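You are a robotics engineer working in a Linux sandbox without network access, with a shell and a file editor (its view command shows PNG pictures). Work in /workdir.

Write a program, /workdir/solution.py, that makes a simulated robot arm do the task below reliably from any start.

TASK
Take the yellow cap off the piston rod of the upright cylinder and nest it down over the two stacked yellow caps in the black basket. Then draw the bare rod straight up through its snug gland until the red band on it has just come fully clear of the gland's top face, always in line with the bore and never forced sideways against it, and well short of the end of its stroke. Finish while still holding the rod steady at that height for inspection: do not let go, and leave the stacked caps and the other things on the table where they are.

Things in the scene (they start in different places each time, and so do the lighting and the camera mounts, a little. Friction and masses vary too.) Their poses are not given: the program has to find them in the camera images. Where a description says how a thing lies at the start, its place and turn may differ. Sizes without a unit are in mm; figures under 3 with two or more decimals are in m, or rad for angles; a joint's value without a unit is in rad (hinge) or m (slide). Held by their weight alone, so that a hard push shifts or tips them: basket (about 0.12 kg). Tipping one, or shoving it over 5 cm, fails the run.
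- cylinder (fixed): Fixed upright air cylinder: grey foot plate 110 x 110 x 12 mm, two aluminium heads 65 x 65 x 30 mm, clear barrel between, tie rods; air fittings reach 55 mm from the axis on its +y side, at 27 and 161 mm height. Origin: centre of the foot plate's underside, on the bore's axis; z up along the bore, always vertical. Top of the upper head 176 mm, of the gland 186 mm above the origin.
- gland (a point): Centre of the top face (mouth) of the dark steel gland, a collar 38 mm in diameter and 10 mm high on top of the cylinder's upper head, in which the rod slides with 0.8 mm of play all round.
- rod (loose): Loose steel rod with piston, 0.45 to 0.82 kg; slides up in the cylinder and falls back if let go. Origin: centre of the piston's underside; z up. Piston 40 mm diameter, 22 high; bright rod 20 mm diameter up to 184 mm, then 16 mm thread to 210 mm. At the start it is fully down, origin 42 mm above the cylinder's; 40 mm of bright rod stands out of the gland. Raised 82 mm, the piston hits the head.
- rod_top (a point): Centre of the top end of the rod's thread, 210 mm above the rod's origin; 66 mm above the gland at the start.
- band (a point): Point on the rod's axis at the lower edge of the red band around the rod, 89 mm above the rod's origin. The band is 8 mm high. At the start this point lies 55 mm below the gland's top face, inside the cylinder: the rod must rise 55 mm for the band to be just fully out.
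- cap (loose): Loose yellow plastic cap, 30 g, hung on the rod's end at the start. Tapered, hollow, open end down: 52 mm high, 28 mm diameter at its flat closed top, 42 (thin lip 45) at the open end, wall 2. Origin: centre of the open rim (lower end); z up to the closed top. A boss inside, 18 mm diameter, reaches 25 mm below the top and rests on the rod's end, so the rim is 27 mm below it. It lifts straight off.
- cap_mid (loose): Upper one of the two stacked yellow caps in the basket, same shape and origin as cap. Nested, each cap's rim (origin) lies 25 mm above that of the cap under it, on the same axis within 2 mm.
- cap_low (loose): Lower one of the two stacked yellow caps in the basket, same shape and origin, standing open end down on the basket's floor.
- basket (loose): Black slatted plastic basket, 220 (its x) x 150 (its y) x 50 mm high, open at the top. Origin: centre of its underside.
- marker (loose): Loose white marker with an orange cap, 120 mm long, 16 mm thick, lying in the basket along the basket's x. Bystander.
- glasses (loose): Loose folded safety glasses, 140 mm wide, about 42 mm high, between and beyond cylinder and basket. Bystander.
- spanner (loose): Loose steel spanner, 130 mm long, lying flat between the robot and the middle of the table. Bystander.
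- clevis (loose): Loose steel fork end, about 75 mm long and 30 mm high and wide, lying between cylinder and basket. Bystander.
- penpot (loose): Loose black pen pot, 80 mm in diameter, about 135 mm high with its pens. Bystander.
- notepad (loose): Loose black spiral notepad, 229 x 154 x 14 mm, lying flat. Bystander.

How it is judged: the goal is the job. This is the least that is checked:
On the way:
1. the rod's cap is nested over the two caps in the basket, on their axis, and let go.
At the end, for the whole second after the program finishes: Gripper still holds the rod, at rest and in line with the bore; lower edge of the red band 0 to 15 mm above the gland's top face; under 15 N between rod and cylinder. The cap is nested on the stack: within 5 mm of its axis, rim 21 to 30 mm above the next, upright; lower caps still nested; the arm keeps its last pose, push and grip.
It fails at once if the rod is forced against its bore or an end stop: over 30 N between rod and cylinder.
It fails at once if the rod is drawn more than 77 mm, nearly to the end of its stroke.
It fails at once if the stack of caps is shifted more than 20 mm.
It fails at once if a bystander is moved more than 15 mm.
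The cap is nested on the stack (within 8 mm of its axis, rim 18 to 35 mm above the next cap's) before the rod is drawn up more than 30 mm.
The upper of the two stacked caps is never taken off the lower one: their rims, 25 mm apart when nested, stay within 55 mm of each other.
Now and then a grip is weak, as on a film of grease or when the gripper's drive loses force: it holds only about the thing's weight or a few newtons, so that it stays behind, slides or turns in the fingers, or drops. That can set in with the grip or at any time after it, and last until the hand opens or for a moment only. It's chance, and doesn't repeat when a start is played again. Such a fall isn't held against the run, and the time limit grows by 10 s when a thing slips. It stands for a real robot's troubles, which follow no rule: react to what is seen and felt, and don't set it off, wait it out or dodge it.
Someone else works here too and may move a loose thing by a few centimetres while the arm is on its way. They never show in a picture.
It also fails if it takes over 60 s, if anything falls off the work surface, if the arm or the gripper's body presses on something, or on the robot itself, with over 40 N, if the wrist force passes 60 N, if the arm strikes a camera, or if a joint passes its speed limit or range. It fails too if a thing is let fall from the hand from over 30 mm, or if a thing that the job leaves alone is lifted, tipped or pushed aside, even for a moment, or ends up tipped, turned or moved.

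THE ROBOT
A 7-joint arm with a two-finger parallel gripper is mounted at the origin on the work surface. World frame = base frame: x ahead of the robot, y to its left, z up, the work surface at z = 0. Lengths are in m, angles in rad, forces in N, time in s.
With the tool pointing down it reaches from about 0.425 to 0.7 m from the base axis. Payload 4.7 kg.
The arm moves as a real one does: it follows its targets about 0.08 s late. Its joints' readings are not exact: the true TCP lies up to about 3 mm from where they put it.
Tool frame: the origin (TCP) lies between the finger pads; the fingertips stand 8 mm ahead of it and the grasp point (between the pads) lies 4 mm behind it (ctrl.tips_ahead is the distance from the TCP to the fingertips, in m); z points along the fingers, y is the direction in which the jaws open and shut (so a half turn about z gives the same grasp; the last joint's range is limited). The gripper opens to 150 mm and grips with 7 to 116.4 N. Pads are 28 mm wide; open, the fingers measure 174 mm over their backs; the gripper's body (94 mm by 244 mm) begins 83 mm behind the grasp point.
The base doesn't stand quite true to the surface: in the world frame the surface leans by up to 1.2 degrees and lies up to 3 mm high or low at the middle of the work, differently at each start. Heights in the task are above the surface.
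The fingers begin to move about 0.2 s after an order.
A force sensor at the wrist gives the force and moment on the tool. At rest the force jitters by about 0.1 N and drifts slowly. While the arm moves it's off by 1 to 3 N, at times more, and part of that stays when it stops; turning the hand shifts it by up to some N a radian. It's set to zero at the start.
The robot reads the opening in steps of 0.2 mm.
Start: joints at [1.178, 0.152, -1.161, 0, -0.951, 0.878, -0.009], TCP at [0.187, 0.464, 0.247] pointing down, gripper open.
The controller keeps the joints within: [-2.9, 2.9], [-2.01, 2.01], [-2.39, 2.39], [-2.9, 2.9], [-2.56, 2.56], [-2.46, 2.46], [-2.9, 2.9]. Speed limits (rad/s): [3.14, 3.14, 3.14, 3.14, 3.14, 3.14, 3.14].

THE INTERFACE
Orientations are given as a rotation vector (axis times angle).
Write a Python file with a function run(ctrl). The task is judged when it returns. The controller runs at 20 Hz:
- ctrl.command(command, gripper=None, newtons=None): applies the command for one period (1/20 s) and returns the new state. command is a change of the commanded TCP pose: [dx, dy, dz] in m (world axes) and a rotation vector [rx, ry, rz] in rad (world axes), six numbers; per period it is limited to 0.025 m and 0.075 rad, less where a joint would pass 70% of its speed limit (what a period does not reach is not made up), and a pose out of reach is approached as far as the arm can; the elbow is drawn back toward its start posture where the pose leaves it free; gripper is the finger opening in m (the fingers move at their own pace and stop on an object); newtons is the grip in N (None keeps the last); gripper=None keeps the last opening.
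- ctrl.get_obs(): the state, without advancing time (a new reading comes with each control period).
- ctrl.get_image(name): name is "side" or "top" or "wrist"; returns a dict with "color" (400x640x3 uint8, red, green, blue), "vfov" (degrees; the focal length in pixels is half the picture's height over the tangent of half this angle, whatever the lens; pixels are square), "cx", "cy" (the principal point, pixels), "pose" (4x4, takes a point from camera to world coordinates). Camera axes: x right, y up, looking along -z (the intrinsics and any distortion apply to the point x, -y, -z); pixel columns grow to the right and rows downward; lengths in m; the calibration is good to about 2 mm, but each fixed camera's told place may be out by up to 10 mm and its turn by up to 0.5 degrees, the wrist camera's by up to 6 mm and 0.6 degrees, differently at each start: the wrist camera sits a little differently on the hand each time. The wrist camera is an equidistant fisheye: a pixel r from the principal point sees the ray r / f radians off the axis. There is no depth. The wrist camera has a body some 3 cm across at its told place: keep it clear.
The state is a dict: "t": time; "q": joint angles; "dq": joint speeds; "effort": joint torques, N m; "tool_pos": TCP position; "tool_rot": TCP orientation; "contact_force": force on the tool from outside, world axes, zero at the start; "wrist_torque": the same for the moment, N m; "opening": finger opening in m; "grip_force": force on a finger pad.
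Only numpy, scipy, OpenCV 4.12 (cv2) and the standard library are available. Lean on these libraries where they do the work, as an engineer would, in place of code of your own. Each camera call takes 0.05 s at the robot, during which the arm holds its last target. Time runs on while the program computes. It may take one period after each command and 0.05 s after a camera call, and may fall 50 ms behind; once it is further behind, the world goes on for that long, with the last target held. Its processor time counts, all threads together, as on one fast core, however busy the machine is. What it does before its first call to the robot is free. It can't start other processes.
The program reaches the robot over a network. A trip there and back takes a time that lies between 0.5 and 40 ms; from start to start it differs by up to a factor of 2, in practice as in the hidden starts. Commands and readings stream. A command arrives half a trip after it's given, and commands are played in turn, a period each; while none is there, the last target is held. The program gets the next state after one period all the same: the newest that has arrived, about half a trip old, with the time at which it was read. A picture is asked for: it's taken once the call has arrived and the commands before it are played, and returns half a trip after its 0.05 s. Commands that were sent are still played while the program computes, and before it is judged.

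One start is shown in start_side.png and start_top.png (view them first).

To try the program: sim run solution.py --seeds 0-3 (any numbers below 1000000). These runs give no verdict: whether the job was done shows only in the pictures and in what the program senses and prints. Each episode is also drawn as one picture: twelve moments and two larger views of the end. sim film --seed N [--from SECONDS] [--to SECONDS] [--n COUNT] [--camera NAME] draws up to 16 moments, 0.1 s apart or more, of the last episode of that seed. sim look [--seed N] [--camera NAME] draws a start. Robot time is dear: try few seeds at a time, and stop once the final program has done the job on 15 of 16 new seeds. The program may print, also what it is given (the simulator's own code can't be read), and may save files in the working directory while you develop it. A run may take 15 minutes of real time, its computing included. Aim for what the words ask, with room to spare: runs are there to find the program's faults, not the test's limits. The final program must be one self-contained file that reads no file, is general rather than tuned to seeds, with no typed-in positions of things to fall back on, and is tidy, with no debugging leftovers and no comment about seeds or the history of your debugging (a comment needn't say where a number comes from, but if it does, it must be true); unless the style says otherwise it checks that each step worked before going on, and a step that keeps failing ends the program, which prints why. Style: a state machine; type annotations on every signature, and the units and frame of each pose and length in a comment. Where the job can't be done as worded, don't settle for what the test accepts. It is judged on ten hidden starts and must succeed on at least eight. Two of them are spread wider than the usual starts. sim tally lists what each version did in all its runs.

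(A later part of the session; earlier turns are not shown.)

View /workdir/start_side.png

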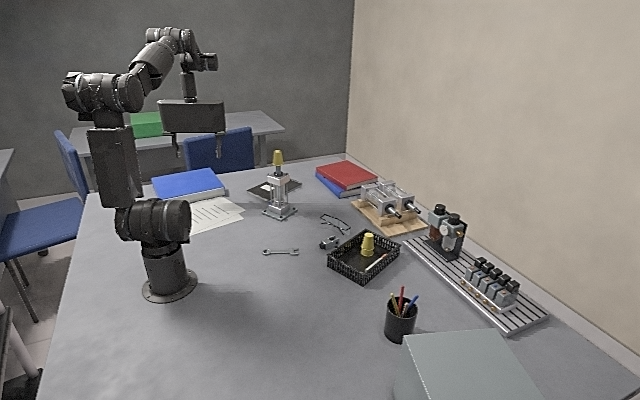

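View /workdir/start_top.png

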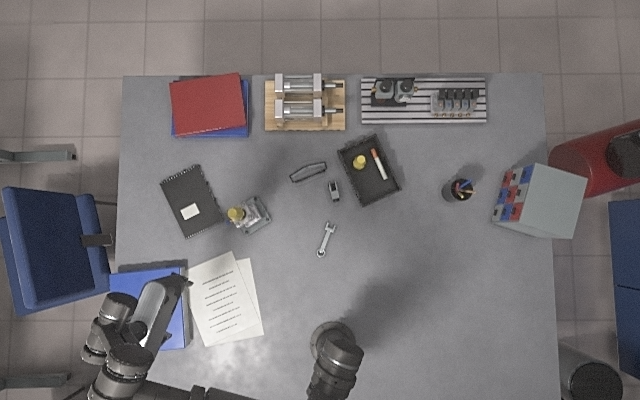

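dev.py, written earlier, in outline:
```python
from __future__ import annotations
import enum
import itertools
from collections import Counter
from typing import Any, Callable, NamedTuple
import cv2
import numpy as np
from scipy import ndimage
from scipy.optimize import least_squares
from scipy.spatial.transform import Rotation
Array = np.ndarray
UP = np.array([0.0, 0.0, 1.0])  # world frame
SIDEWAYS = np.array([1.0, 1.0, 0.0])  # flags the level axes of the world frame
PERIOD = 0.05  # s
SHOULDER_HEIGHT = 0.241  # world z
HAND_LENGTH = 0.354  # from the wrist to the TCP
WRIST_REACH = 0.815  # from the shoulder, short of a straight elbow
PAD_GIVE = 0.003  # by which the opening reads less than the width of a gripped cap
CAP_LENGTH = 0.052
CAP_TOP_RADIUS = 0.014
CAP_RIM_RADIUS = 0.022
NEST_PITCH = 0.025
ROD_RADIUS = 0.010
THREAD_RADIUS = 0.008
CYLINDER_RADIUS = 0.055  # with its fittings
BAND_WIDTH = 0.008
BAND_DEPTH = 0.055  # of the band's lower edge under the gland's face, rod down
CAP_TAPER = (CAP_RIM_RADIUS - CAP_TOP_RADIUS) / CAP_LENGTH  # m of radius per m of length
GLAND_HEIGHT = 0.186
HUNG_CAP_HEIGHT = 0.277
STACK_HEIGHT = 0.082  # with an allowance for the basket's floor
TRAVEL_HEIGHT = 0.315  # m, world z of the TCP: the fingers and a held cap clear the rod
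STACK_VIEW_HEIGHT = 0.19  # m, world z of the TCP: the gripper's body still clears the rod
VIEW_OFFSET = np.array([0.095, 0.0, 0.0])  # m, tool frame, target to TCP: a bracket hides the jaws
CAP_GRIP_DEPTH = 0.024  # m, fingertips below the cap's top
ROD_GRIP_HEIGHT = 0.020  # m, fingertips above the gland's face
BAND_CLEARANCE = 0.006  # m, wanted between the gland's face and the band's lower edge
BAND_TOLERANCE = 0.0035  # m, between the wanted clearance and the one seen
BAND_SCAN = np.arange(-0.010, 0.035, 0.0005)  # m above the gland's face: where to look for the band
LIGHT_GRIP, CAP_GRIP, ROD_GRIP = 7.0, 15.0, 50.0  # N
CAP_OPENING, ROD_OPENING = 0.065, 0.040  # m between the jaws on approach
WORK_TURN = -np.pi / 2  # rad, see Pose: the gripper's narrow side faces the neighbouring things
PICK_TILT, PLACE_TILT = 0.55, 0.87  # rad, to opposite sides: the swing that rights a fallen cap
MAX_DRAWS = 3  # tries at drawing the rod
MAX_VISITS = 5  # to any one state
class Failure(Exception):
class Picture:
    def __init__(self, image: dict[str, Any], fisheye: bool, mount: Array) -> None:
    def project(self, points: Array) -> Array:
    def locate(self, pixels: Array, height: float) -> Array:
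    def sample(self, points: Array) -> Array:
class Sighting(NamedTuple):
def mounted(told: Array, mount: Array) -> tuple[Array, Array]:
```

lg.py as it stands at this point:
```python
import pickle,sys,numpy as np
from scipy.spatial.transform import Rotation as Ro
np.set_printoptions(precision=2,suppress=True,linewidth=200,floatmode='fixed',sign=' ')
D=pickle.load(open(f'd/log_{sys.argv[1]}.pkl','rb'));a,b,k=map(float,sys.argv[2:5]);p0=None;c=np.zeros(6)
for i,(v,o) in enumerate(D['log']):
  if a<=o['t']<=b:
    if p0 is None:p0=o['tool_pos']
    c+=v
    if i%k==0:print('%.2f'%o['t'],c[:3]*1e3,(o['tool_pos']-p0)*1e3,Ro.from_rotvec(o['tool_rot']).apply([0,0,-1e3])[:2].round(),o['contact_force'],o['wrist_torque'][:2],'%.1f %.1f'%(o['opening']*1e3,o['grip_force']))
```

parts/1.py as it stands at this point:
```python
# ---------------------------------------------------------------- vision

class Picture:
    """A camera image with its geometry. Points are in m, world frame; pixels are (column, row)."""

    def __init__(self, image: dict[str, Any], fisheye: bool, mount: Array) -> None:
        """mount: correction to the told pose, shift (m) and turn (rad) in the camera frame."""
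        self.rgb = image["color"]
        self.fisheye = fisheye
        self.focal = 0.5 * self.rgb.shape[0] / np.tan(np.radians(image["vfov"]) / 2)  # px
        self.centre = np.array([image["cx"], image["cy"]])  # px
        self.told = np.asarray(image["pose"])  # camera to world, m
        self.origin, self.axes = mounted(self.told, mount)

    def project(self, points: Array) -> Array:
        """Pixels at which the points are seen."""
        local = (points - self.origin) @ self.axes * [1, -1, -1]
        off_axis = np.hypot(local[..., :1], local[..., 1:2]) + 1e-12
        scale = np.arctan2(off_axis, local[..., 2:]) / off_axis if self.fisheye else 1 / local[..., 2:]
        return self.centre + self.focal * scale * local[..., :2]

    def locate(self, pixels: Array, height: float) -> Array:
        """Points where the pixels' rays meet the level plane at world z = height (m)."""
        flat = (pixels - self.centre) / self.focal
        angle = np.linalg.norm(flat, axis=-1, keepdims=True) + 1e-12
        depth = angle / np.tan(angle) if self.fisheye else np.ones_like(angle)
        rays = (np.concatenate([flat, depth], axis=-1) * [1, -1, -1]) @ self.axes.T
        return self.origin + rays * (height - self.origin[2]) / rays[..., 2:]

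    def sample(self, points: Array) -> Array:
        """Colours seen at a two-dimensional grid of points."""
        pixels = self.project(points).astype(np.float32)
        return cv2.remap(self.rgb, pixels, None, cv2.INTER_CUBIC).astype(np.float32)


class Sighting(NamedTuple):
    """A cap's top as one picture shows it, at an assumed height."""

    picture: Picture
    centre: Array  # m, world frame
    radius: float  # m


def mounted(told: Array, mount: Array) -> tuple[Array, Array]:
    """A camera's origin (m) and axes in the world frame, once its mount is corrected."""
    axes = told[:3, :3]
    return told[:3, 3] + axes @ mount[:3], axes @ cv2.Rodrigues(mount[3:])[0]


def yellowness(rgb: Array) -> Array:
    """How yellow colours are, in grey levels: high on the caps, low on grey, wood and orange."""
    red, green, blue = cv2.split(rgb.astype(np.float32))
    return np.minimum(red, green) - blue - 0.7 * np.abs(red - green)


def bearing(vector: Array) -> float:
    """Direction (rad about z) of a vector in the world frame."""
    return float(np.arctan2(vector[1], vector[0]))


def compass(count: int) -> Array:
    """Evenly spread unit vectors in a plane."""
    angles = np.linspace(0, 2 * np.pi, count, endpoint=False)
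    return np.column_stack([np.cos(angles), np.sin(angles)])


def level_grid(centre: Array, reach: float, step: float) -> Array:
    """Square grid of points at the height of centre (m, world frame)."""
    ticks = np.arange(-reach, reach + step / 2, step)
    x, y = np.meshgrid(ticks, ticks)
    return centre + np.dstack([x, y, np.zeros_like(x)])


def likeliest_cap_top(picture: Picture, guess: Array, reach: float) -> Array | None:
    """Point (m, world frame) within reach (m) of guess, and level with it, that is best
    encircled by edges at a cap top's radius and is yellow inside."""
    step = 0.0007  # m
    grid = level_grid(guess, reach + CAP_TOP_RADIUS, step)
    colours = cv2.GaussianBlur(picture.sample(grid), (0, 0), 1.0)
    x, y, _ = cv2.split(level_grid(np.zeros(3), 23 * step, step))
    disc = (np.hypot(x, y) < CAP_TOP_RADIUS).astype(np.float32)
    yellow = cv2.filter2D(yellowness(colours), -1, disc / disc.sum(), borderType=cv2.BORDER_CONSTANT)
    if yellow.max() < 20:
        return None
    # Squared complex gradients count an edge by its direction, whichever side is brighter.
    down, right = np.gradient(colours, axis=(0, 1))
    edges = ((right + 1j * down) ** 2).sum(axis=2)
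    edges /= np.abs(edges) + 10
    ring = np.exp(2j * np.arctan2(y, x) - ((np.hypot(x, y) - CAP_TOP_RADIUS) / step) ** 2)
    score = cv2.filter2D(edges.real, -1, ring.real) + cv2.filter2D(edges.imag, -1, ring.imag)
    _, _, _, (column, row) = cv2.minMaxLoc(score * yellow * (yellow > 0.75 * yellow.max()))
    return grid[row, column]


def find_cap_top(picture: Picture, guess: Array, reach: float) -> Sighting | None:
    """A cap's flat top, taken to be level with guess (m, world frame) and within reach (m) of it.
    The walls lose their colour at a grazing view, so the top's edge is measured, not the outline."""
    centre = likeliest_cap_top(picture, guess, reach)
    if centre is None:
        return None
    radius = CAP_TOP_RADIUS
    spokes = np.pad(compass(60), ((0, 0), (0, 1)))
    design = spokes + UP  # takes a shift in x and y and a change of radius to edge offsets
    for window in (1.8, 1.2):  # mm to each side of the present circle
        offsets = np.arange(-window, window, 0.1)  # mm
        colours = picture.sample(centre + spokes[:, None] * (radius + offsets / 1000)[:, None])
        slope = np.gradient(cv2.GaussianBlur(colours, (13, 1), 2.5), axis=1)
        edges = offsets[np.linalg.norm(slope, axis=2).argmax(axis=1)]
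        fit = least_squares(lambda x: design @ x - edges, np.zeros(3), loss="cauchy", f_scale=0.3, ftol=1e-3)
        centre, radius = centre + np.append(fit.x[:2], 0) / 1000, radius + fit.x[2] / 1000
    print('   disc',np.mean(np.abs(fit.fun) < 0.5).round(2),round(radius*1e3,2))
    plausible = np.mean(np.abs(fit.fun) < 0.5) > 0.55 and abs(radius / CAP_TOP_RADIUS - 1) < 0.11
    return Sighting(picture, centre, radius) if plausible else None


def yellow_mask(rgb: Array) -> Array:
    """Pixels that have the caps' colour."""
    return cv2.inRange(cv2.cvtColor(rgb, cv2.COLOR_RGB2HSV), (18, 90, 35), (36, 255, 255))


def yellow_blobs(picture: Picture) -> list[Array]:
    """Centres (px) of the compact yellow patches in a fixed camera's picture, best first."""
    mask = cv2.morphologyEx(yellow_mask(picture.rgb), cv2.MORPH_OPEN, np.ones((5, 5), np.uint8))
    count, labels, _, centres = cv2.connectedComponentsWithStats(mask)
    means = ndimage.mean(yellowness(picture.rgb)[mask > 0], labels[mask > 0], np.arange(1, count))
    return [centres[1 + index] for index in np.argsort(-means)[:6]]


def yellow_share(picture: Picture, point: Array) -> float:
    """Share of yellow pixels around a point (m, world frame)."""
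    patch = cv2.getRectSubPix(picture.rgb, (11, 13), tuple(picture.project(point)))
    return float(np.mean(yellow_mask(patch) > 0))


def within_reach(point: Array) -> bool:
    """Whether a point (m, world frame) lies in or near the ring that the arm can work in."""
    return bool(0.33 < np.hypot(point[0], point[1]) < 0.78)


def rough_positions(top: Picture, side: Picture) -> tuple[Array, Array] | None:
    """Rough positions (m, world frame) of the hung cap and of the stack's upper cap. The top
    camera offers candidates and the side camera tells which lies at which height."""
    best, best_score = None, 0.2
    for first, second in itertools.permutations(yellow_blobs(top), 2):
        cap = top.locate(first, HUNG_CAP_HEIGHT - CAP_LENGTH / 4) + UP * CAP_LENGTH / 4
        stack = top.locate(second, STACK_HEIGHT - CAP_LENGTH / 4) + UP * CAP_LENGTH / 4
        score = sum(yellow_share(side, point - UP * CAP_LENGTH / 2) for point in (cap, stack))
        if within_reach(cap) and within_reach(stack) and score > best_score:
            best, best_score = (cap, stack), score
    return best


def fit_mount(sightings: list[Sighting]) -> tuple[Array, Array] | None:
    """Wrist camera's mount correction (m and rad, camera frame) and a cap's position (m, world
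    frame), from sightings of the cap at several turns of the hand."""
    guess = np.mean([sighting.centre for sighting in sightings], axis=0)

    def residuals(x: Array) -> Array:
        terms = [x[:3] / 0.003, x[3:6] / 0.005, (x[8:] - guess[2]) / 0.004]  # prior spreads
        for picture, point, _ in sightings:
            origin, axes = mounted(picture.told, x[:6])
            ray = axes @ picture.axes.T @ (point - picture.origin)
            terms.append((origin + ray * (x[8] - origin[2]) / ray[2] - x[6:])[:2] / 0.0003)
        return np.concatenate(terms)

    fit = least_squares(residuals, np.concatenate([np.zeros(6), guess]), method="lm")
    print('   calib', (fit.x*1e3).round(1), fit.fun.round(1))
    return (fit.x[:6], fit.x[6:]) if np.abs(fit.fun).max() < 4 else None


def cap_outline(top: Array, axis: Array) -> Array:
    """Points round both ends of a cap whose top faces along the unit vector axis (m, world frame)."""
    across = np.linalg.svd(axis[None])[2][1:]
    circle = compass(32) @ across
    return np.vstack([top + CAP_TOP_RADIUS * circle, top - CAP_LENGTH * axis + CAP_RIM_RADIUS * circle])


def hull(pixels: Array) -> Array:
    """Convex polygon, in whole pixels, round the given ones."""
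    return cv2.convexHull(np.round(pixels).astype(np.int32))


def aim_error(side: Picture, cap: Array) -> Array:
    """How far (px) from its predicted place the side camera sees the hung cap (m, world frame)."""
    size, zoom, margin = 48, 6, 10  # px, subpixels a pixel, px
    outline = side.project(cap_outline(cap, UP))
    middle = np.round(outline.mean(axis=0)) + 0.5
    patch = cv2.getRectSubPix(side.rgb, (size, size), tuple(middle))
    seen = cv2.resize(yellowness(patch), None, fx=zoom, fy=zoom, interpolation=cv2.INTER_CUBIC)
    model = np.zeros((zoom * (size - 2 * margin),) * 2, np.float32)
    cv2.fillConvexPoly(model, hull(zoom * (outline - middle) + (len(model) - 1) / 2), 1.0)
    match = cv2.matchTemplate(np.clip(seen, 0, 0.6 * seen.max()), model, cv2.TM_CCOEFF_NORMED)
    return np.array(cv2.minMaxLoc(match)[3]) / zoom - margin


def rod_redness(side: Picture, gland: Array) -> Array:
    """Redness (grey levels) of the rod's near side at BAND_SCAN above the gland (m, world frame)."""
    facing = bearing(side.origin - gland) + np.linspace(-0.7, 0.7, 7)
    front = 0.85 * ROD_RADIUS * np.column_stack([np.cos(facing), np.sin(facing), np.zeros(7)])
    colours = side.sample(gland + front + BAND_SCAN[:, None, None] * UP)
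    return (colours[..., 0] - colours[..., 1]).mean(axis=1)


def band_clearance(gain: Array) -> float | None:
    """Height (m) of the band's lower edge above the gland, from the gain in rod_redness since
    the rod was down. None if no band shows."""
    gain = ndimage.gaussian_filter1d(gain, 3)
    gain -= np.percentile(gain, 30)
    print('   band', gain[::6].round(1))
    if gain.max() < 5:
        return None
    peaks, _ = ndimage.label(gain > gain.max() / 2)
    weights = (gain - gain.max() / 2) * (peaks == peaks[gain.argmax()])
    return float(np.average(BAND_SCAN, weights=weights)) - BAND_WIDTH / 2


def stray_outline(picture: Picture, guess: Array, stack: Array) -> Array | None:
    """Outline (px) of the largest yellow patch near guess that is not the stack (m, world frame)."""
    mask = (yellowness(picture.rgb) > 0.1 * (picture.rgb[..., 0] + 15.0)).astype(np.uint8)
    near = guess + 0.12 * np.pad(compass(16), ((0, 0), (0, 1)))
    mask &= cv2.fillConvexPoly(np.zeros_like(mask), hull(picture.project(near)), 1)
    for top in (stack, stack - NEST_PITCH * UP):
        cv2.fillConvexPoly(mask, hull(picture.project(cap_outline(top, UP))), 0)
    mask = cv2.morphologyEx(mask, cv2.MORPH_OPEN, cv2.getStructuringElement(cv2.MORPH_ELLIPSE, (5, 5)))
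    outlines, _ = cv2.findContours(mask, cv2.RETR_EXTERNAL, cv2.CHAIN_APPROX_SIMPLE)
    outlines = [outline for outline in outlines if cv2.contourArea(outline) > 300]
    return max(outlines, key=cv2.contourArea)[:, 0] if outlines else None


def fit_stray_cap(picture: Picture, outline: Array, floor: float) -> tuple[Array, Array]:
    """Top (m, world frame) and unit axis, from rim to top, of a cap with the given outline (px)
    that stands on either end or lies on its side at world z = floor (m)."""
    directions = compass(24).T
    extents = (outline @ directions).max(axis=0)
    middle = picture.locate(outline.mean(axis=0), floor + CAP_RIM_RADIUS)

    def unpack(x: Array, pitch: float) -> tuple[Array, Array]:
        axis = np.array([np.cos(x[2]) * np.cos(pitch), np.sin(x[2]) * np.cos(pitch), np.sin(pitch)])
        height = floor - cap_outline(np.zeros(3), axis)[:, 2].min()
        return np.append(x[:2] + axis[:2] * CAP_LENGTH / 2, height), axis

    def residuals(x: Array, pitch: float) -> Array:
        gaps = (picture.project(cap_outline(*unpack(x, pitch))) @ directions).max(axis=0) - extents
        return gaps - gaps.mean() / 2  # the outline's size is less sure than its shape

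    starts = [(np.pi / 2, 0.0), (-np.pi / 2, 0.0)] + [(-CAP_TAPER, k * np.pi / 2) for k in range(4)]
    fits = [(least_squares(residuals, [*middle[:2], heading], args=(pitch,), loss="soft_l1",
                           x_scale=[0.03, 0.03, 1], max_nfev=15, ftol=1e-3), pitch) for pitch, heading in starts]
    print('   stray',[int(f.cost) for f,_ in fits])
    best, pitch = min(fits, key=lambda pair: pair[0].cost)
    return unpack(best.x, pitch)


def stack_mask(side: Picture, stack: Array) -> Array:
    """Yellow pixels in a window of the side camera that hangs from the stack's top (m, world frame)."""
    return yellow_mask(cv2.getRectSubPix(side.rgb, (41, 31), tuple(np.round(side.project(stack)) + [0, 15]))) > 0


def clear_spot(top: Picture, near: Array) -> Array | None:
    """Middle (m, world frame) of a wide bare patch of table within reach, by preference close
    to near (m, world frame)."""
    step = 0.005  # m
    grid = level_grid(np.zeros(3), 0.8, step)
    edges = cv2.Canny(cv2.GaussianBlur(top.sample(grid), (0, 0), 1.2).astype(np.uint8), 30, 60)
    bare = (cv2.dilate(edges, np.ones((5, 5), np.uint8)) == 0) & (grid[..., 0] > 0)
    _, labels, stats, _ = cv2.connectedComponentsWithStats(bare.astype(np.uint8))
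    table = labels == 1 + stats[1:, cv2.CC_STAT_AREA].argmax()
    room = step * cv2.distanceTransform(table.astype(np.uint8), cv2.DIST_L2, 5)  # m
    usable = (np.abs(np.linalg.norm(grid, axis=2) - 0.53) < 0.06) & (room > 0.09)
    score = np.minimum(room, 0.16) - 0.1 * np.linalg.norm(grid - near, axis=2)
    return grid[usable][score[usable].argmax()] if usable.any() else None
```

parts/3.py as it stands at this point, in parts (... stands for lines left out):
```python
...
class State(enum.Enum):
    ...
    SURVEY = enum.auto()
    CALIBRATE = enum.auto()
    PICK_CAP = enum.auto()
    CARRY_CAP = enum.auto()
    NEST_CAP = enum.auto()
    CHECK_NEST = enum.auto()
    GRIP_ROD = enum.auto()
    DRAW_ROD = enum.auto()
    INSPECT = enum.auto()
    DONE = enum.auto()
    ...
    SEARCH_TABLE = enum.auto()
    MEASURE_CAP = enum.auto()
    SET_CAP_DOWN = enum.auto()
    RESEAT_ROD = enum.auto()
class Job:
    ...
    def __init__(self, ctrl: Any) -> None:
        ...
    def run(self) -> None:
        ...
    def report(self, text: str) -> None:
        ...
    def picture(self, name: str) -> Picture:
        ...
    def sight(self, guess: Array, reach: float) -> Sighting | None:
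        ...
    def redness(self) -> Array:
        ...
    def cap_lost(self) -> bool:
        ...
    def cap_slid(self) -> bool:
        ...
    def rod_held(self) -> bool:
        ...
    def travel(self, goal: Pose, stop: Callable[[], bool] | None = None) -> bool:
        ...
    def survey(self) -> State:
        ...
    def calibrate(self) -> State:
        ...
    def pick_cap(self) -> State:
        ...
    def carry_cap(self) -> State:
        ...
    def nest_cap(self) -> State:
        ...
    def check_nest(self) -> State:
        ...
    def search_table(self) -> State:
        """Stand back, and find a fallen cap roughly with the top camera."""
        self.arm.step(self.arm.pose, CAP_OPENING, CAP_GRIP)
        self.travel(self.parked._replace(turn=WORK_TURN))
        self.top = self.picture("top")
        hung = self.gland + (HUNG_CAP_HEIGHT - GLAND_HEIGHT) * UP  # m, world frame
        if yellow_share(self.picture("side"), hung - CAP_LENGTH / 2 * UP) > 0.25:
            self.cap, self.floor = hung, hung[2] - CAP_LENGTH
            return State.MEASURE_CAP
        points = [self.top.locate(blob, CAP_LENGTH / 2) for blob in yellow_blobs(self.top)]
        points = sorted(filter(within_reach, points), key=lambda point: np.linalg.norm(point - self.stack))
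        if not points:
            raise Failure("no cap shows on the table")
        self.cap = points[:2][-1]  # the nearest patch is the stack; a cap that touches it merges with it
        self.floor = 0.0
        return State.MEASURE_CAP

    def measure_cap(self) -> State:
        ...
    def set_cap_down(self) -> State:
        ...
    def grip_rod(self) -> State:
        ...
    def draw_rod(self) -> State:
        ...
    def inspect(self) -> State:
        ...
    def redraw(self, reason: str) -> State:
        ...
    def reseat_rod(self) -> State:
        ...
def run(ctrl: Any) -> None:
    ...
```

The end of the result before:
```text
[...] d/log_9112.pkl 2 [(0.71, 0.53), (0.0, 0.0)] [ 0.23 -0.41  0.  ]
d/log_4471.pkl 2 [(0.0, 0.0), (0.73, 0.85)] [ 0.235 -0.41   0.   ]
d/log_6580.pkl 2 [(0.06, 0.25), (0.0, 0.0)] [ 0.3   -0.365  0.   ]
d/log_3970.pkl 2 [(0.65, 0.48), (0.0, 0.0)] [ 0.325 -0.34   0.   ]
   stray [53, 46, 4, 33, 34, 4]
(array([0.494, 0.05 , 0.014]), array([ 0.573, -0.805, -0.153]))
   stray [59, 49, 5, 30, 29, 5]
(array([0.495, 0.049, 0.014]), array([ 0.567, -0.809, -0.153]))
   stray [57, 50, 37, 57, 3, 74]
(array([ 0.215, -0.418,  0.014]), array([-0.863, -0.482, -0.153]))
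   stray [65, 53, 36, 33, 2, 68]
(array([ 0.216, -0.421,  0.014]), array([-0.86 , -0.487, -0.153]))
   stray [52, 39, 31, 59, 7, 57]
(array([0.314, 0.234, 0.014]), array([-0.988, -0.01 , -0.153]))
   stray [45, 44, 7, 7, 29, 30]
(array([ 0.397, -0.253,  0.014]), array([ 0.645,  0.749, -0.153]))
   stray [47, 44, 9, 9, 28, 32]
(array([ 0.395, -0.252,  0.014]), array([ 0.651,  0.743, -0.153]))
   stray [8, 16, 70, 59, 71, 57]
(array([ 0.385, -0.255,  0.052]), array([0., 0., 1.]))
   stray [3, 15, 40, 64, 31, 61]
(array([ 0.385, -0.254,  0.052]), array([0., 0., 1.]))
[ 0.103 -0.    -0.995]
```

```bash
cd /workdir; python3 - <<'E'
s=open('parts/1.py').read()
i=s.index('def yellow_share');j=s.index('def within_reach')
s=s[:i]+'''def yellow_share(picture: Picture, point: Array) -> float:
    """Share of yellow pixels in the yellowest cap-sized window near a point (m, world frame)."""
    patch = cv2.getRectSubPix(picture.rgb, (29, 29), tuple(np.round(picture.project(point))))
    return cv2.blur(yellow_mask(patch), (9, 13), borderType=cv2.BORDER_CONSTANT).max() / 255


'''+s[j:]
s=s.replace('best, best_score = None, 0.2','best, best_score = None, 0.4')
open('parts/1.py','w').write(s)
s=open('parts/3.py').read()
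s=s.replace('''        if yellow_share(self.picture("side"), hung - CAP_LENGTH / 2 * UP) > 0.25:''','''        if all(yellow_share(view, hung - CAP_LENGTH / 2 * UP) > 0.5 for view in (self.top, self.picture("side"))):''')
open('parts/3.py','w').write(s)
E
(cat parts/?.py wrap.py fault.py; echo DELAY=1.75) > dev.py
for s in $(seq 20 43); do sim look --seed $s --camera top | awk '{print $2}'; done > d/looks.txt
cat > an4.py <<'E'
import pickle
from dev import *
im=pickle.load(open('d/log_6580.pkl','rb'))['im'][0][1];I=[]
for f in open('d/looks.txt').read().split():
  im['color']=cv2.imread(f)[...,::-1].copy();t=Picture(im,False,np.zeros(6));h=cv2.cvtColor(t.rgb,cv2.COLOR_RGB2HSV);y=yellowness(t.rgb)
  B=yellow_blobs(t);print([(b.round().astype(int).tolist(),h[int(b[1]+.5),int(b[0]+.5)].tolist(),int(y[int(b[1]+.5),int(b[0]+.5)])) for b in B])
  J=t.rgb.copy()
  for b in B:cv2.circle(J,tuple(b.astype(int).tolist()),12,(255,0,0))
  I.append(J[90:270,150:500,::-1])
cv2.imwrite('d/m.png',np.vstack([np.hstack(I[i:i+4]) for i in range(0,24,4)]))
E
python3 an4.py
```

View /workdir/d/m.png

```text
[([269, 236], [23, 119, 201], 56), ([438, 188], [23, 96, 204], 44)]
[([267, 178], [21, 108, 222], 48), ([386, 226], [22, 145, 144], 42)]
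[([350, 166], [23, 101, 239], 59), ([278, 209], [23, 111, 184], 47)]
[([287, 159], [23, 103, 222], 56), ([389, 194], [23, 97, 226], 52)]
[([419, 179], [23, 129, 198], 60), ([290, 224], [23, 117, 211], 59)]
[([248, 186], [21, 106, 224], 47), ([396, 207], [21, 92, 221], 39)]
[([274, 182], [28, 115, 231], 93), ([364, 178], [27, 115, 211], 81)]
[([360, 175], [25, 103, 227], 66), ([273, 220], [25, 103, 212], 60)]
[([272, 189], [20, 118, 216], 45), ([357, 219], [21, 113, 215], 44)]
[([415, 214], [25, 133, 182], 67), ([232, 178], [24, 121, 133], 42)]
[([269, 233], [25, 124, 205], 71), ([389, 175], [25, 195, 94], 53)]
[([394, 194], [22, 111, 227], 54), ([257, 191], [22, 135, 194], 55)]
[([356, 188], [24, 135, 210], 70), ([282, 195], [23, 101, 223], 54)]
[([429, 193], [26, 111, 238], 80), ([251, 213], [25, 152, 121], 53), ([331, 120], [19, 101, 137], 20)]
[([277, 207], [22, 116, 189], 46), ([392, 214], [22, 94, 207], 42)]
[([422, 184], [24, 111, 218], 62), ([246, 207], [23, 129, 156], 48)]
[([275, 172], [24, 120, 204], 65), ([404, 217], [24, 195, 85], 44)]
[([434, 183], [26, 124, 198], 75), ([247, 211], [25, 164, 120], 56)]
[([269, 163], [25, 106, 230], 70), ([396, 210], [24, 141, 98], 35)]
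[([292, 197], [21, 110, 200], 40), ([358, 188], [21, 104, 220], 42)]
[([364, 151], [26, 119, 186], 68), ([238, 195], [25, 169, 86], 41)]
[([262, 185], [23, 113, 213], 54), ([374, 227], [23, 104, 201], 48)]
[([386, 246], [21, 130, 137], 36), ([266, 153], [21, 100, 205], 39)]
[([362, 179], [25, 125, 191], 65), ([247, 223], [24, 112, 169], 50)]
```

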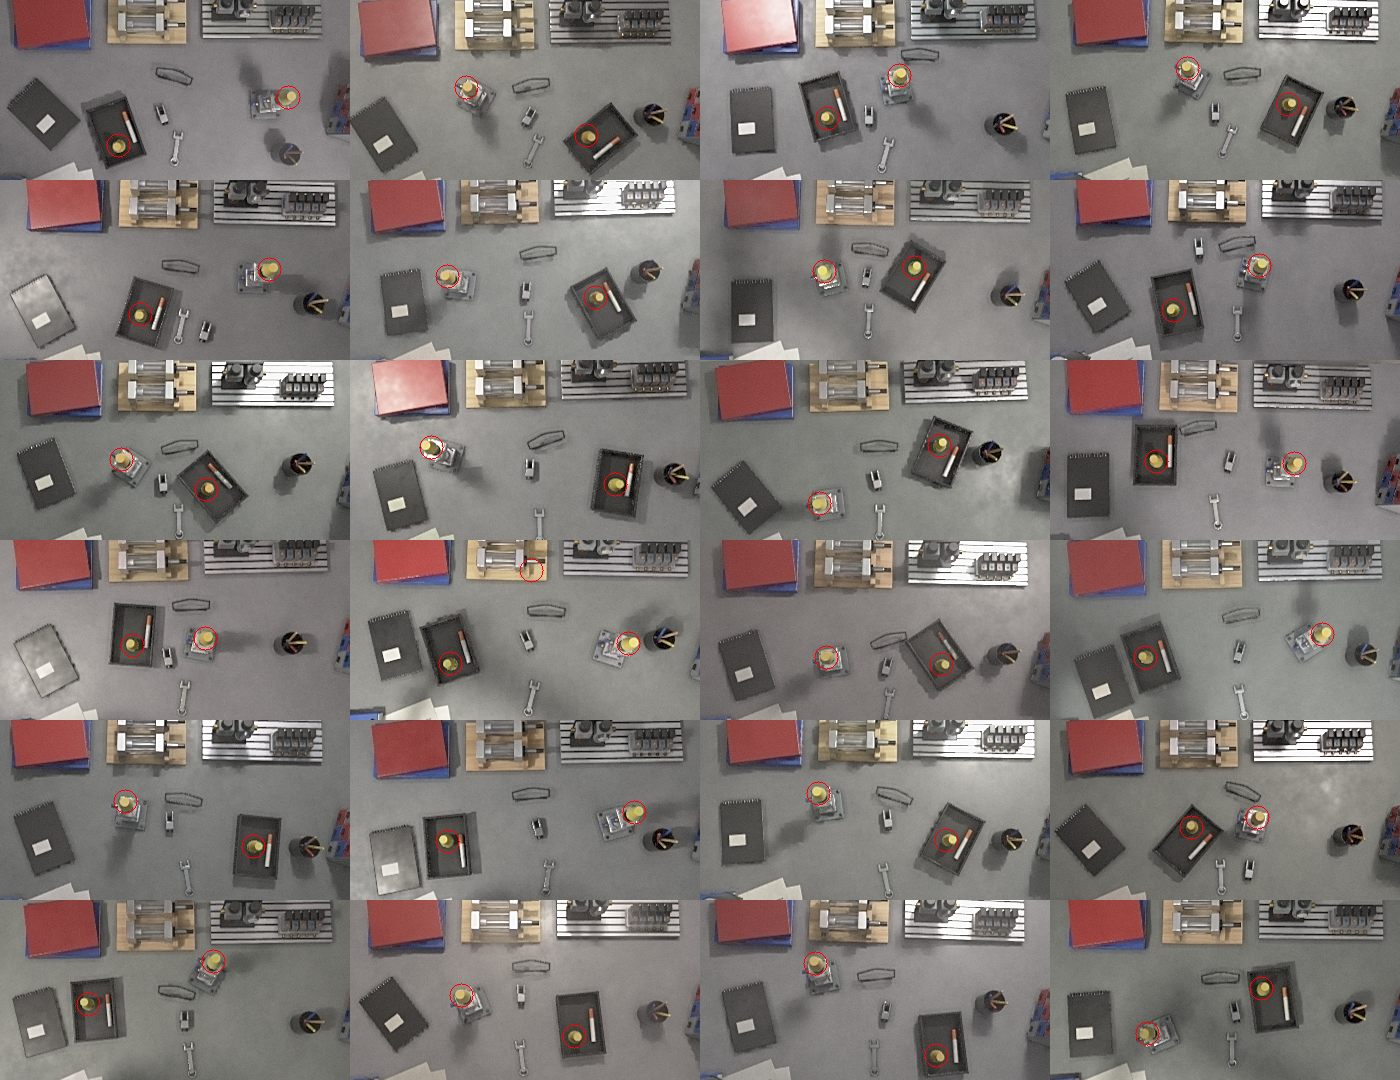

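```bash
cd /workdir; python3 - <<'E'
s=open('parts/1.py').read()
i=s.index('def yellow_mask');j=s.index('def fit_mount')
s=s[:i]+'''def cap_likeness(rgb: Array) -> Array:
    """Yellowness (grey levels) of cap-sized patches in a fixed camera, over that of their surroundings."""
    yellow = np.maximum(yellowness(rgb), 0)
    return cv2.GaussianBlur(yellow, (0, 0), 2.5) - cv2.blur(yellow, (25, 25))


def likeness_near(picture: Picture, point: Array) -> float:
    """Greatest cap_likeness within a fixed camera's error of a point (m, world frame)."""
    patch = cv2.getRectSubPix(picture.rgb, (41, 41), tuple(np.round(picture.project(point))))
    return float(cap_likeness(patch)[12:-12, 12:-12].max())


def cap_pixels(top: Picture) -> Array:
    """Up to two pixels, best first, at which the top camera sees a cap in or near the arm's reach."""
    score = cap_likeness(top.rgb)
    rows, columns = np.nonzero((score > MIN_LIKENESS) & (score == cv2.dilate(score, np.ones((11, 11)))))
    pixels = np.column_stack([columns, rows])[np.argsort(-score[rows, columns])]
    radii = np.linalg.norm(top.locate(pixels, STACK_HEIGHT)[:, :2], axis=1)  # m from the base's axis
    return pixels[(radii > 0.25) & (radii < 0.85)][:2]


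def rough_positions(top: Picture, side: Picture) -> Array | None:
    """Rough positions (m, world frame) of the hung cap and of the stack's upper cap. The top
    camera finds both and the side camera tells which lies at which height."""
    pixels = cap_pixels(top)
    if len(pixels) < 2:
        return None
    inset = CAP_LENGTH / 4  # m from a cap's top down to the middle of what shows from above
    options = [np.array([top.locate(cap, HUNG_CAP_HEIGHT - inset), top.locate(stack, STACK_HEIGHT - inset)])
               for cap, stack in (pixels, pixels[::-1])]
    best = max(options, key=lambda points: sum(likeness_near(side, point - inset * UP) for point in points))
    return best + inset * UP


'''+s[j:]
s=s.replace('''    return yellow_mask(cv2.getRectSubPix(side.rgb, (41, 31), tuple(np.round(side.project(stack)) + [0, 15]))) > 0''','''    patch = cv2.getRectSubPix(side.rgb, (41, 31), tuple(np.round(side.project(stack)) + [0, 15]))
    return is_yellow(cv2.blur(patch, (3, 3)))''')
s=s.replace('(yellowness(picture.rgb) > 0.1 * (picture.rgb[..., 0] + 15.0)).astype','is_yellow(picture.rgb).astype')
s=s.replace('''def bearing(''','''def is_yellow(rgb: Array) -> Array:
    """Which pixels have the caps' colour, in light or shade."""
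    return yellowness(rgb) > 2 + 0.1 * rgb[..., 0]


def bearing(''').replace('if yellow.max() < 20:','if yellow.max() < 12:')
open('parts/1.py','w').write(s)
s=open('parts/3.py').read()
i=s.index('        if all(yellow_share');j=s.index('        if not points:')
s=s[:i]+'''        views = (self.top, self.picture("side"))
        if all(likeness_near(view, hung - CAP_LENGTH / 2 * UP) > MIN_LIKENESS for view in views):
            self.cap, self.floor = hung, hung[2] - CAP_LENGTH
            return State.MEASURE_CAP
        points = sorted(self.top.locate(cap_pixels(self.top), CAP_LENGTH / 2),
                        key=lambda point: np.linalg.norm(point - self.stack))
'''+s[j:]
open('parts/3.py','w').write(s)
E
sed -i 's/^MAX_DRAWS/MIN_LIKENESS = 10.0  # grey levels, see cap_likeness\nMAX_DRAWS/' parts/0.py
(cat parts/?.py wrap.py fault.py; echo DELAY=1.75) > dev.py; python3 - <<'E'
import pickle,glob
from dev import *
np.set_printoptions(precision=3,suppress=True)
def pk(t):
  s=cap_likeness(t.rgb);return np.sort(s[s==cv2.dilate(s,np.ones((11,11)))])[::-1][:3].round().astype(int)
for f in glob.glob('d/log_*.pkl'):
  D=pickle.load(open(f,'rb'));t,s=[Picture(D['im'][i][1],False,np.zeros(6)) for i in (0,1)]
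  B=cap_pixels(t)
  print(pk(t),[(round(likeness_near(s,t.locate(a,.264)-UP*.013)),round(likeness_near(s,t.locate(b,.069)-UP*.013))) for a,b in (B,B[::-1])],rough_positions(t,s).ravel())
im=D['im'][0][1]
for f in open('d/looks.txt').read().split():
  im['color']=cv2.imread(f)[...,::-1].copy();print(pk(Picture(im,False,np.zeros(6))),end='')
E
sim run dev.py --seeds 9-11 | grep -v disc
```

```text
[32 30 10] [(15, 18), (3, 0)] [ 0.517 -0.287  0.277  0.565  0.251  0.082]
[32 32 13] [(20, 19), (0, 0)] [ 0.646 -0.223  0.277  0.513  0.082  0.082]
[37 33 12] [(24, 23), (3, 0)] [ 0.458 -0.11   0.277  0.515  0.309  0.082]
[42 39 11] [(31, 26), (0, 0)] [ 0.607  0.256  0.277  0.538 -0.168  0.082]
[41 36 11] [(26, 22), (3, 0)] [ 0.471 -0.257  0.277  0.54   0.381  0.082]
[38 36 11] [(22, 22), (0, 0)] [ 0.459  0.127  0.277  0.477 -0.214  0.082]
[59 50 19] [(24, 19), (0, 0)] [ 0.595 -0.104  0.277  0.469  0.149  0.082]
[46 42  9] [(40, 34), (6, 0)] [ 0.46   0.272  0.277  0.624 -0.215  0.082]
[37 31  9][29 28 13][44 38 14][38 34 14][39 36 11][31 27  6][58 54 11][46 41 12][29 28 12][44 42 16][44 43  8][40 37  9][46 36 14][49 37 15][31 28  7][44 33  9][39 35 11][46 46 10][45 40 13][28 26  6][42 39 12][36 33 11][28 26  9][42 31 11]seed 9: ran (30.89 s)
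  peaks (forces smoothed over 0.04 s; joint_speed as a share of its limit): {'wrist_N': 12.85, 'joint_speed': 0.49}
  printed:
      0.0 s  SURVEY
      0.0 s  CALIBRATE
       calib [  -3.    -0.3   -0.2   -0.1    2.     0.2  641.4 -230.6  277.3] [-1.  -0.1 -0.1 -0.   0.4  0.   0.1  0.6 -0.3 -0.3  0.8 -0.3 -0.5]
       side [-3.3333  1.3333]
      9.8 s  PICK_CAP
       held 0.031977 [0.0572 0.0977 0.2308] [ 0.0006  0.0001 -0.0002] (np.float64(-1.5707963267948966), 0.0)
     14.1 s  CARRY_CAP
     15.8 s  the cap fell on the way
     15.8 s  SEARCH_TABLE
     17.6 s  MEASURE_CAP
       stray [59, 51, 57, 40, 41, 8]
        [0.5589 0.0145 0.0138] [-0.0732 -0.9855 -0.1532]
     19.9 s  PICK_CAP
       held 0.034408 [ 0.1521  0.7143 -1.0601] [-0.0025 -0.0003  0.0162] (np.float64(-1.7074186946128713), 0.55)
     25.2 s  the cap did not come with the hand
     27.6 s  MEASURE_CAP
       stray [59, 50, 58, 34, 60, 8]
        [0.5502 0.0154 0.0138] [ 0.0427 -0.9873 -0.1532]
     29.4 s  PICK_CAP
     29.4 s  stopped: the cap has fallen where the hand cannot get at it
    log 609
seed 10: ran (78.73 s)
  peaks (forces smoothed over 0.04 s; joint_speed as a share of its limit): {'wrist_N': 9.03, 'joint_speed': 0.61}
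  printed:
      0.0 s  SURVEY
      0.0 s  CALIBRATE
       calib [  3.4   3.    1.7   2.3  -1.7  -1.4 654.4 197.3 275.2] [ 1.1  1.   0.6  0.5 -0.3 -0.3 -0.5 -0.1  1.  -1.1 -1.1  1.2  0.1]
       side [-1.8333 -4.    ]
      8.5 s  PICK_CAP
       held 0.032725 [ 0.656  -0.1652 -0.0443] [ 0.0008 -0.0011 -0.0004] (np.float64(-1.5707963267948966), 0.0)
     12.9 s  CARRY_CAP
     14.5 s  the cap fell on the way
     14.5 s  SEARCH_TABLE
     17.4 s  MEASURE_CAP
       stray [59, 47, 4, 52, 33, 68]
        [0.411  0.028  0.0138] [ 0.8681 -0.4722 -0.1532]
     19.2 s  PICK_CAP
       held 0.034408 [-0.2271 -0.7406  0.1743] [ 0.0009 -0.0004 -0.0005] (np.float64(-0.5941401826235752), 0.55)
     24.9 s  SET_CAP_DOWN
       spot -1.1761407145027456 Pose(position=array([0.43 , 0.22 , 0.058]), turn=-1.5707963267948966, tilt=np.float64(-0.87))
       floor 0.0027470180915034805
     30.3 s  MEASURE_CAP
       stray [5, 3, 54, 51, 50, 53]
        [0.4272 0.2253 0.0547] [0. 0. 1.]
     32.6 s  PICK_CAP
       held 0.032725 [-0.2156 -0.7479  1.9457] [ 0.0009  0.0002 -0.0005] (np.float64(-1.5707963267948966), 0.0)
     37.3 s  CARRY_CAP
       stack [ 0.5102 -0.1437  0.082 ] 0.003679315593877228
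     40.1 s  NEST_CAP
       iou 356 373
       proud -0.0022333800870250886 0.023283000000000005 [-1.4378  0.3463  8.9339]
     44.9 s  CHECK_NEST
     46.5 s  cap nested, 0.7 mm from where the stack's axis was
     46.5 s  GRIP_ROD
     53.3 s  the grip on the rod is poor
     53.3 s  RESEAT_ROD
     53.9 s  GRIP_ROD
     57.0 s  DRAW_ROD
     58.4 s  the rod slipped
     58.4 s  RESEAT_ROD
     59.2 s  GRIP_ROD
     62.1 s  DRAW_ROD
     65.7 s  INSPECT
       band [ 0.7  1.6  3.4  5.3  6.7  7.4  7.3  5.9  3.9  1.8  0.5 -0.4 -0.9 -1.  -1.4 -1.8]
     65.9 s  band clear by 1.5 mm as seen, 6.5 mm by the arm's travel; load 5.5 N, sideways 0.6 N
     65.9 s  the rod is not held at its height
     65.9 s  RESEAT_ROD
     70.4 s  GRIP_ROD
     73.3 s  DRAW_ROD
     76.8 s  INSPECT
       band [ 1.7  2.5  4.1  5.8  6.9  7.4  6.8  5.4  3.4  1.6  0.4 -0.3 -0.9 -1.3 -1.4 -1.7]
     77.1 s  band clear by 0.6 mm as seen, 6.0 mm by the arm's travel; load 4.8 N, sideways 0.7 N
     77.1 s  stopped: the rod is not held at its height
    log 5459
seed 11: ran (51.12 s, 0.06 s of it while the program computed)
  peaks (forces smoothed over 0.04 s; joint_speed as a share of its limit): {'wrist_N': 17.12, 'joint_speed': 0.6}
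  printed:
      0.0 s  SURVEY
      0.0 s  CALIBRATE
       calib [ -2.7   4.8   0.9   3.2   1.6   1.1 512.3 162.  277.1] [-0.9  1.6  0.3  0.6  0.3  0.2  0.   0.3 -0.3 -0.   0.5 -0.3 -0.2]
       side [ 0.1667 -1.1667]
      7.5 s  PICK_CAP
       held 0.031042 [-0.0726  0.3819  0.1499] [0.0002 0.0006 0.0007] (np.float64(-1.5707963267948966), 0.0)
     11.1 s  CARRY_CAP
     12.8 s  the cap fell on the way
     12.8 s  SEARCH_TABLE
     15.6 s  MEASURE_CAP
       stray [59, 49, 33, 31, 4, 4]
        [ 0.5812 -0.0063  0.0138] [-0.6246 -0.7658 -0.1532]
     18.1 s  PICK_CAP
       held 0.00187 [-0.112  -0.1013 -0.3015] [-0.0034  0.001   0.0309] (np.float64(-2.2712091439125923), 0.55)
     22.9 s  the cap did not come with the hand
     23.7 s  MEASURE_CAP
       stray [60, 50, 32, 33, 66, 5]
        [ 0.5817 -0.0074  0.0138] [-0.5842 -0.797  -0.1532]
     25.7 s  PICK_CAP
       held 0.00187 [-0.0737  0.4483 -0.2425] [-0.0014 -0.0001  0.0295] (np.float64(-2.218846152428584), 0.55)
     29.9 s  the cap did not come with the hand
     30.7 s  MEASURE_CAP
       stray [58, 48, 31, 32, 65, 6]
        [ 0.5812 -0.0075  0.0138] [-0.5802 -0.7999 -0.1532]
     32.7 s  PICK_CAP
       held 0.00187 [ 0.0771 -0.3855 -0.39  ] [-0.0008 -0.0001  0.0305] (np.float64(-2.2137461442752717), 0.55)
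     36.8 s  the cap did not come with the hand
     37.6 s  MEASURE_CAP
       stray [54, 45, 51, 31, 7, 7]
        [ 0.5813 -0.0077  0.0138] [-0.5555 -0.8172 -0.1532]
     39.5 s  PICK_CAP
       held 0.033285999999999996 [-0.9239 -1.0567  6.2476] [0.     0.0002 0.0026] (np.float64(-2.1834404517318275), 0.55)
     45.0 s  the cap did not come with the hand
     47.7 s  MEASURE_CAP
       stray [54, 43, 31, 29, 6, 6]
        [0.5775 0.0011 0.0138] [-0.6825 -0.7147 -0.1532]
     49.7 s  stopped: PICK_CAP keeps failing
    log 8603
seed 9 drawn, picture: /workdir/pics/film_15_9.png
seed 10 drawn, picture: /workdir/pics/film_15_10.png
seed 11 drawn, picture: /workdir/pics/film_15_11.png
3 run
```

```bash
cd /workdir; python3 lg.py 5459 52.2 53.6 3; python3 lg.py 5459 57 58.6 4; python3 lg.py 8603 21 22.2 2;  cat > an5.py <<'E'
import pickle
from dev import *
D=pickle.load(open('d/log_5459.pkl','rb'));cap=np.array([.6544,.1973,.2752]);S=[(o['t'],im) for n,im,o in D['im'] if n=='side']
P=Picture(S[0][1],False,np.zeros(6));P.centre+=aim_error(P,cap);c=P.project(cap-UP*.06).round().astype(int)
av=lambda a,b:np.mean([im['color'] for t,im in S if a<=t<b],0)
A,B,C=av(0,1),av(47,52),av(65,67);R=lambda x:x[...,0]-x[...,1]
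I=[]
for J in (A*1.5,B*1.5,C*1.5,np.dstack([128+8*(R(C)-R(B))]*3)):
  J=cv2.resize(np.clip(J[c[1]-20:c[1]+20,c[0]-16:c[0]+16,::-1],0,255).astype(np.uint8),None,fx=12,fy=12,interpolation=0)
  for p in list(cap_outline(cap,UP)[::4])+[cap-UP*.091]:cv2.circle(J,tuple(((P.project(p)-c+[16.5,20.5])*12).astype(int).tolist()),2,(255,255,0),-1)
  I.append(J)
cv2.imwrite('d/m.png',np.hstack(I))
E
python3 an5.py; sim film --seed 11 --from 20 --to 22 --n 4 --camera side
```

View /workdir/d/m.png

```text
52.31 [ 0.00  0.00  0.00] [-0.26 -0.06 -0.02] [ 1.00  1.00] [-0.22 -0.60  1.09] [-0.09  0.31] 19.8 7.0
52.46 [-0.01  0.00  0.01] [-0.34 -0.09 -0.11] [ 1.00  1.00] [-1.05 -0.91  0.99] [-0.13  0.48] 19.6 11.8
52.61 [-0.07  0.00  0.01] [-0.33 -0.08 -0.11] [ 1.00  1.00] [-1.46 -0.96  1.21] [-0.18  0.59] 19.6 11.9
52.76 [-0.18  0.00  0.02] [-0.33 -0.06 -0.18] [ 1.00  1.00] [-1.95 -0.80  1.42] [-0.18  0.67] 19.6 11.9
52.91 [-0.33  0.00  0.03] [-0.31 -0.06 -0.26] [ 1.00  1.00] [-1.93 -1.05  1.29] [-0.19  0.73] 19.6 11.9
53.06 [-0.51  0.00  0.04] [-0.32 -0.05 -0.37] [ 1.00  1.00] [-2.47 -0.97  1.28] [-0.20  0.80] 19.6 11.9
53.21 [-0.72  0.00  0.05] [-0.32 -0.06 -0.47] [ 1.00  1.00] [-2.55 -1.02  1.28] [-0.22  0.86] 19.6 11.9
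53.36 [-0.95 -0.00 -0.85] [-0.29 -0.05 -0.61] [ 1.00  1.00] [-3.31 -1.49  1.21] [-0.28  1.04] 19.6 11.9
53.51 [-1.06 -0.01 -0.85] [-0.28 -0.01 -0.83] [ 0.00  1.00] [-4.31 -2.10  1.47] [-0.52  1.22] 19.8 7.0
57.01 [-0.10  0.00  0.10] [ 0.00  0.00  0.00] [ 1.00  1.00] [-3.01 -0.33  3.87] [-0.08  1.01] 19.1 50.0
57.21 [-0.46  0.00  0.72] [-0.02 -0.04  0.08] [ 1.00  1.00] [-2.24 -0.42 -3.14] [-0.10  0.82] 19.1 50.0
57.41 [-0.68  0.00  2.59] [-0.03 -0.13  1.30] [-1.00  0.00] [-2.01 -0.92 -3.61] [-0.22  0.82] 19.1 50.0
57.61 [-0.83  0.00  5.60] [-0.76 -0.32  2.06] [ 1.00  1.00] [ 0.79 -0.40 -3.10] [ 0.00  0.18] 19.1 50.0
57.81 [-0.83  0.00  9.64] [-1.51 -0.57  7.69] [ 0.00  0.00] [ 0.04 -0.10 -4.13] [ 0.02  0.05] 18.9 50.0
58.01 [-0.83  0.00 14.54] [-1.84 -0.65 15.15] [-2.00 -0.00] [-0.05  0.37 -4.35] [ 0.01  0.07] 18.3 50.0
58.21 [-0.83  0.00 20.08] [-1.25 -0.51 22.09] [-4.00 -1.00] [-0.45 -0.55 -2.93] [-0.10  0.38] 15.1 50.2
58.41 [-0.83  0.00 23.63] [-1.41 -0.51 23.99] [ 1.00  0.00] [ 0.39 -0.48 -4.39] [ 0.00  0.18] 15.0 50.0
21.07 [ 0.00  0.00 -5.79] [ 0.10  0.02 -2.78] [-331.00 -405.00] [-1.64 -1.03  4.10] [-0.53  0.34] 65.1 2.4
21.18 [ 0.00  0.00 -7.12] [ 2.49 -0.22 -5.57] [-336.00 -405.00] [-2.37 -1.30 15.49] [ 0.11 -0.28] 65.1 7.3
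21.27 [ 0.00  0.00 -0.05] [ 2.92 -0.25 -6.41] [-337.00 -405.00] [-0.97  0.35 11.05] [-0.03 -0.21] 65.1 5.0
21.38 [ 0.00  0.00  1.41] [ 2.79 -0.17 -5.43] [-338.00 -404.00] [ 0.03 -0.17  4.53] [-0.40  0.12] 65.1 2.1
21.48 [ 0.00  0.00  1.41] [ 2.68 -0.01 -4.71] [-338.00 -405.00] [-0.67 -0.51  6.71] [-0.39  0.06] 65.1 3.2
21.57 [-0.21 -0.05  1.68] [ 2.65  0.04 -4.72] [-338.00 -405.00] [-0.47 -0.47  6.93] [-0.34  0.02] 65.1 3.3
21.68 [-0.62 -0.14  2.18] [ 2.59 -0.08 -4.80] [-338.00 -404.00] [-0.40  0.48  7.30] [-0.17 -0.11] 65.1 3.6
21.77 [-0.98 -0.20  2.66] [ 2.37 -0.31 -4.72] [-338.00 -403.00] [-0.10  0.90  6.40] [-0.14 -0.16] 65.1 3.2
21.88 [-1.29 -0.23  3.10] [ 2.14 -0.40 -4.62] [-338.00 -403.00] [ 0.65  1.12  6.52] [-0.15 -0.24] 65.1 3.1
21.98 [-1.55 -0.25  3.50] [ 1.75 -0.37 -4.37] [-337.00 -403.00] [ 0.45  0.97  5.87] [-0.22 -0.16] 65.1 2.7
22.07 [-1.77 -0.28  3.86] [ 1.37 -0.25 -4.11] [-335.00 -403.00] [ 0.59  0.58  5.42] [-0.26 -0.11] 65.1 2.6
22.18 [-1.93 -0.33  4.20] [ 0.95 -0.11 -3.93] [-334.00 -404.00] [ 1.33  0.53  5.29] [-0.27 -0.13] 65.1 2.5
picture: /workdir/pics/part_0_11.png
```

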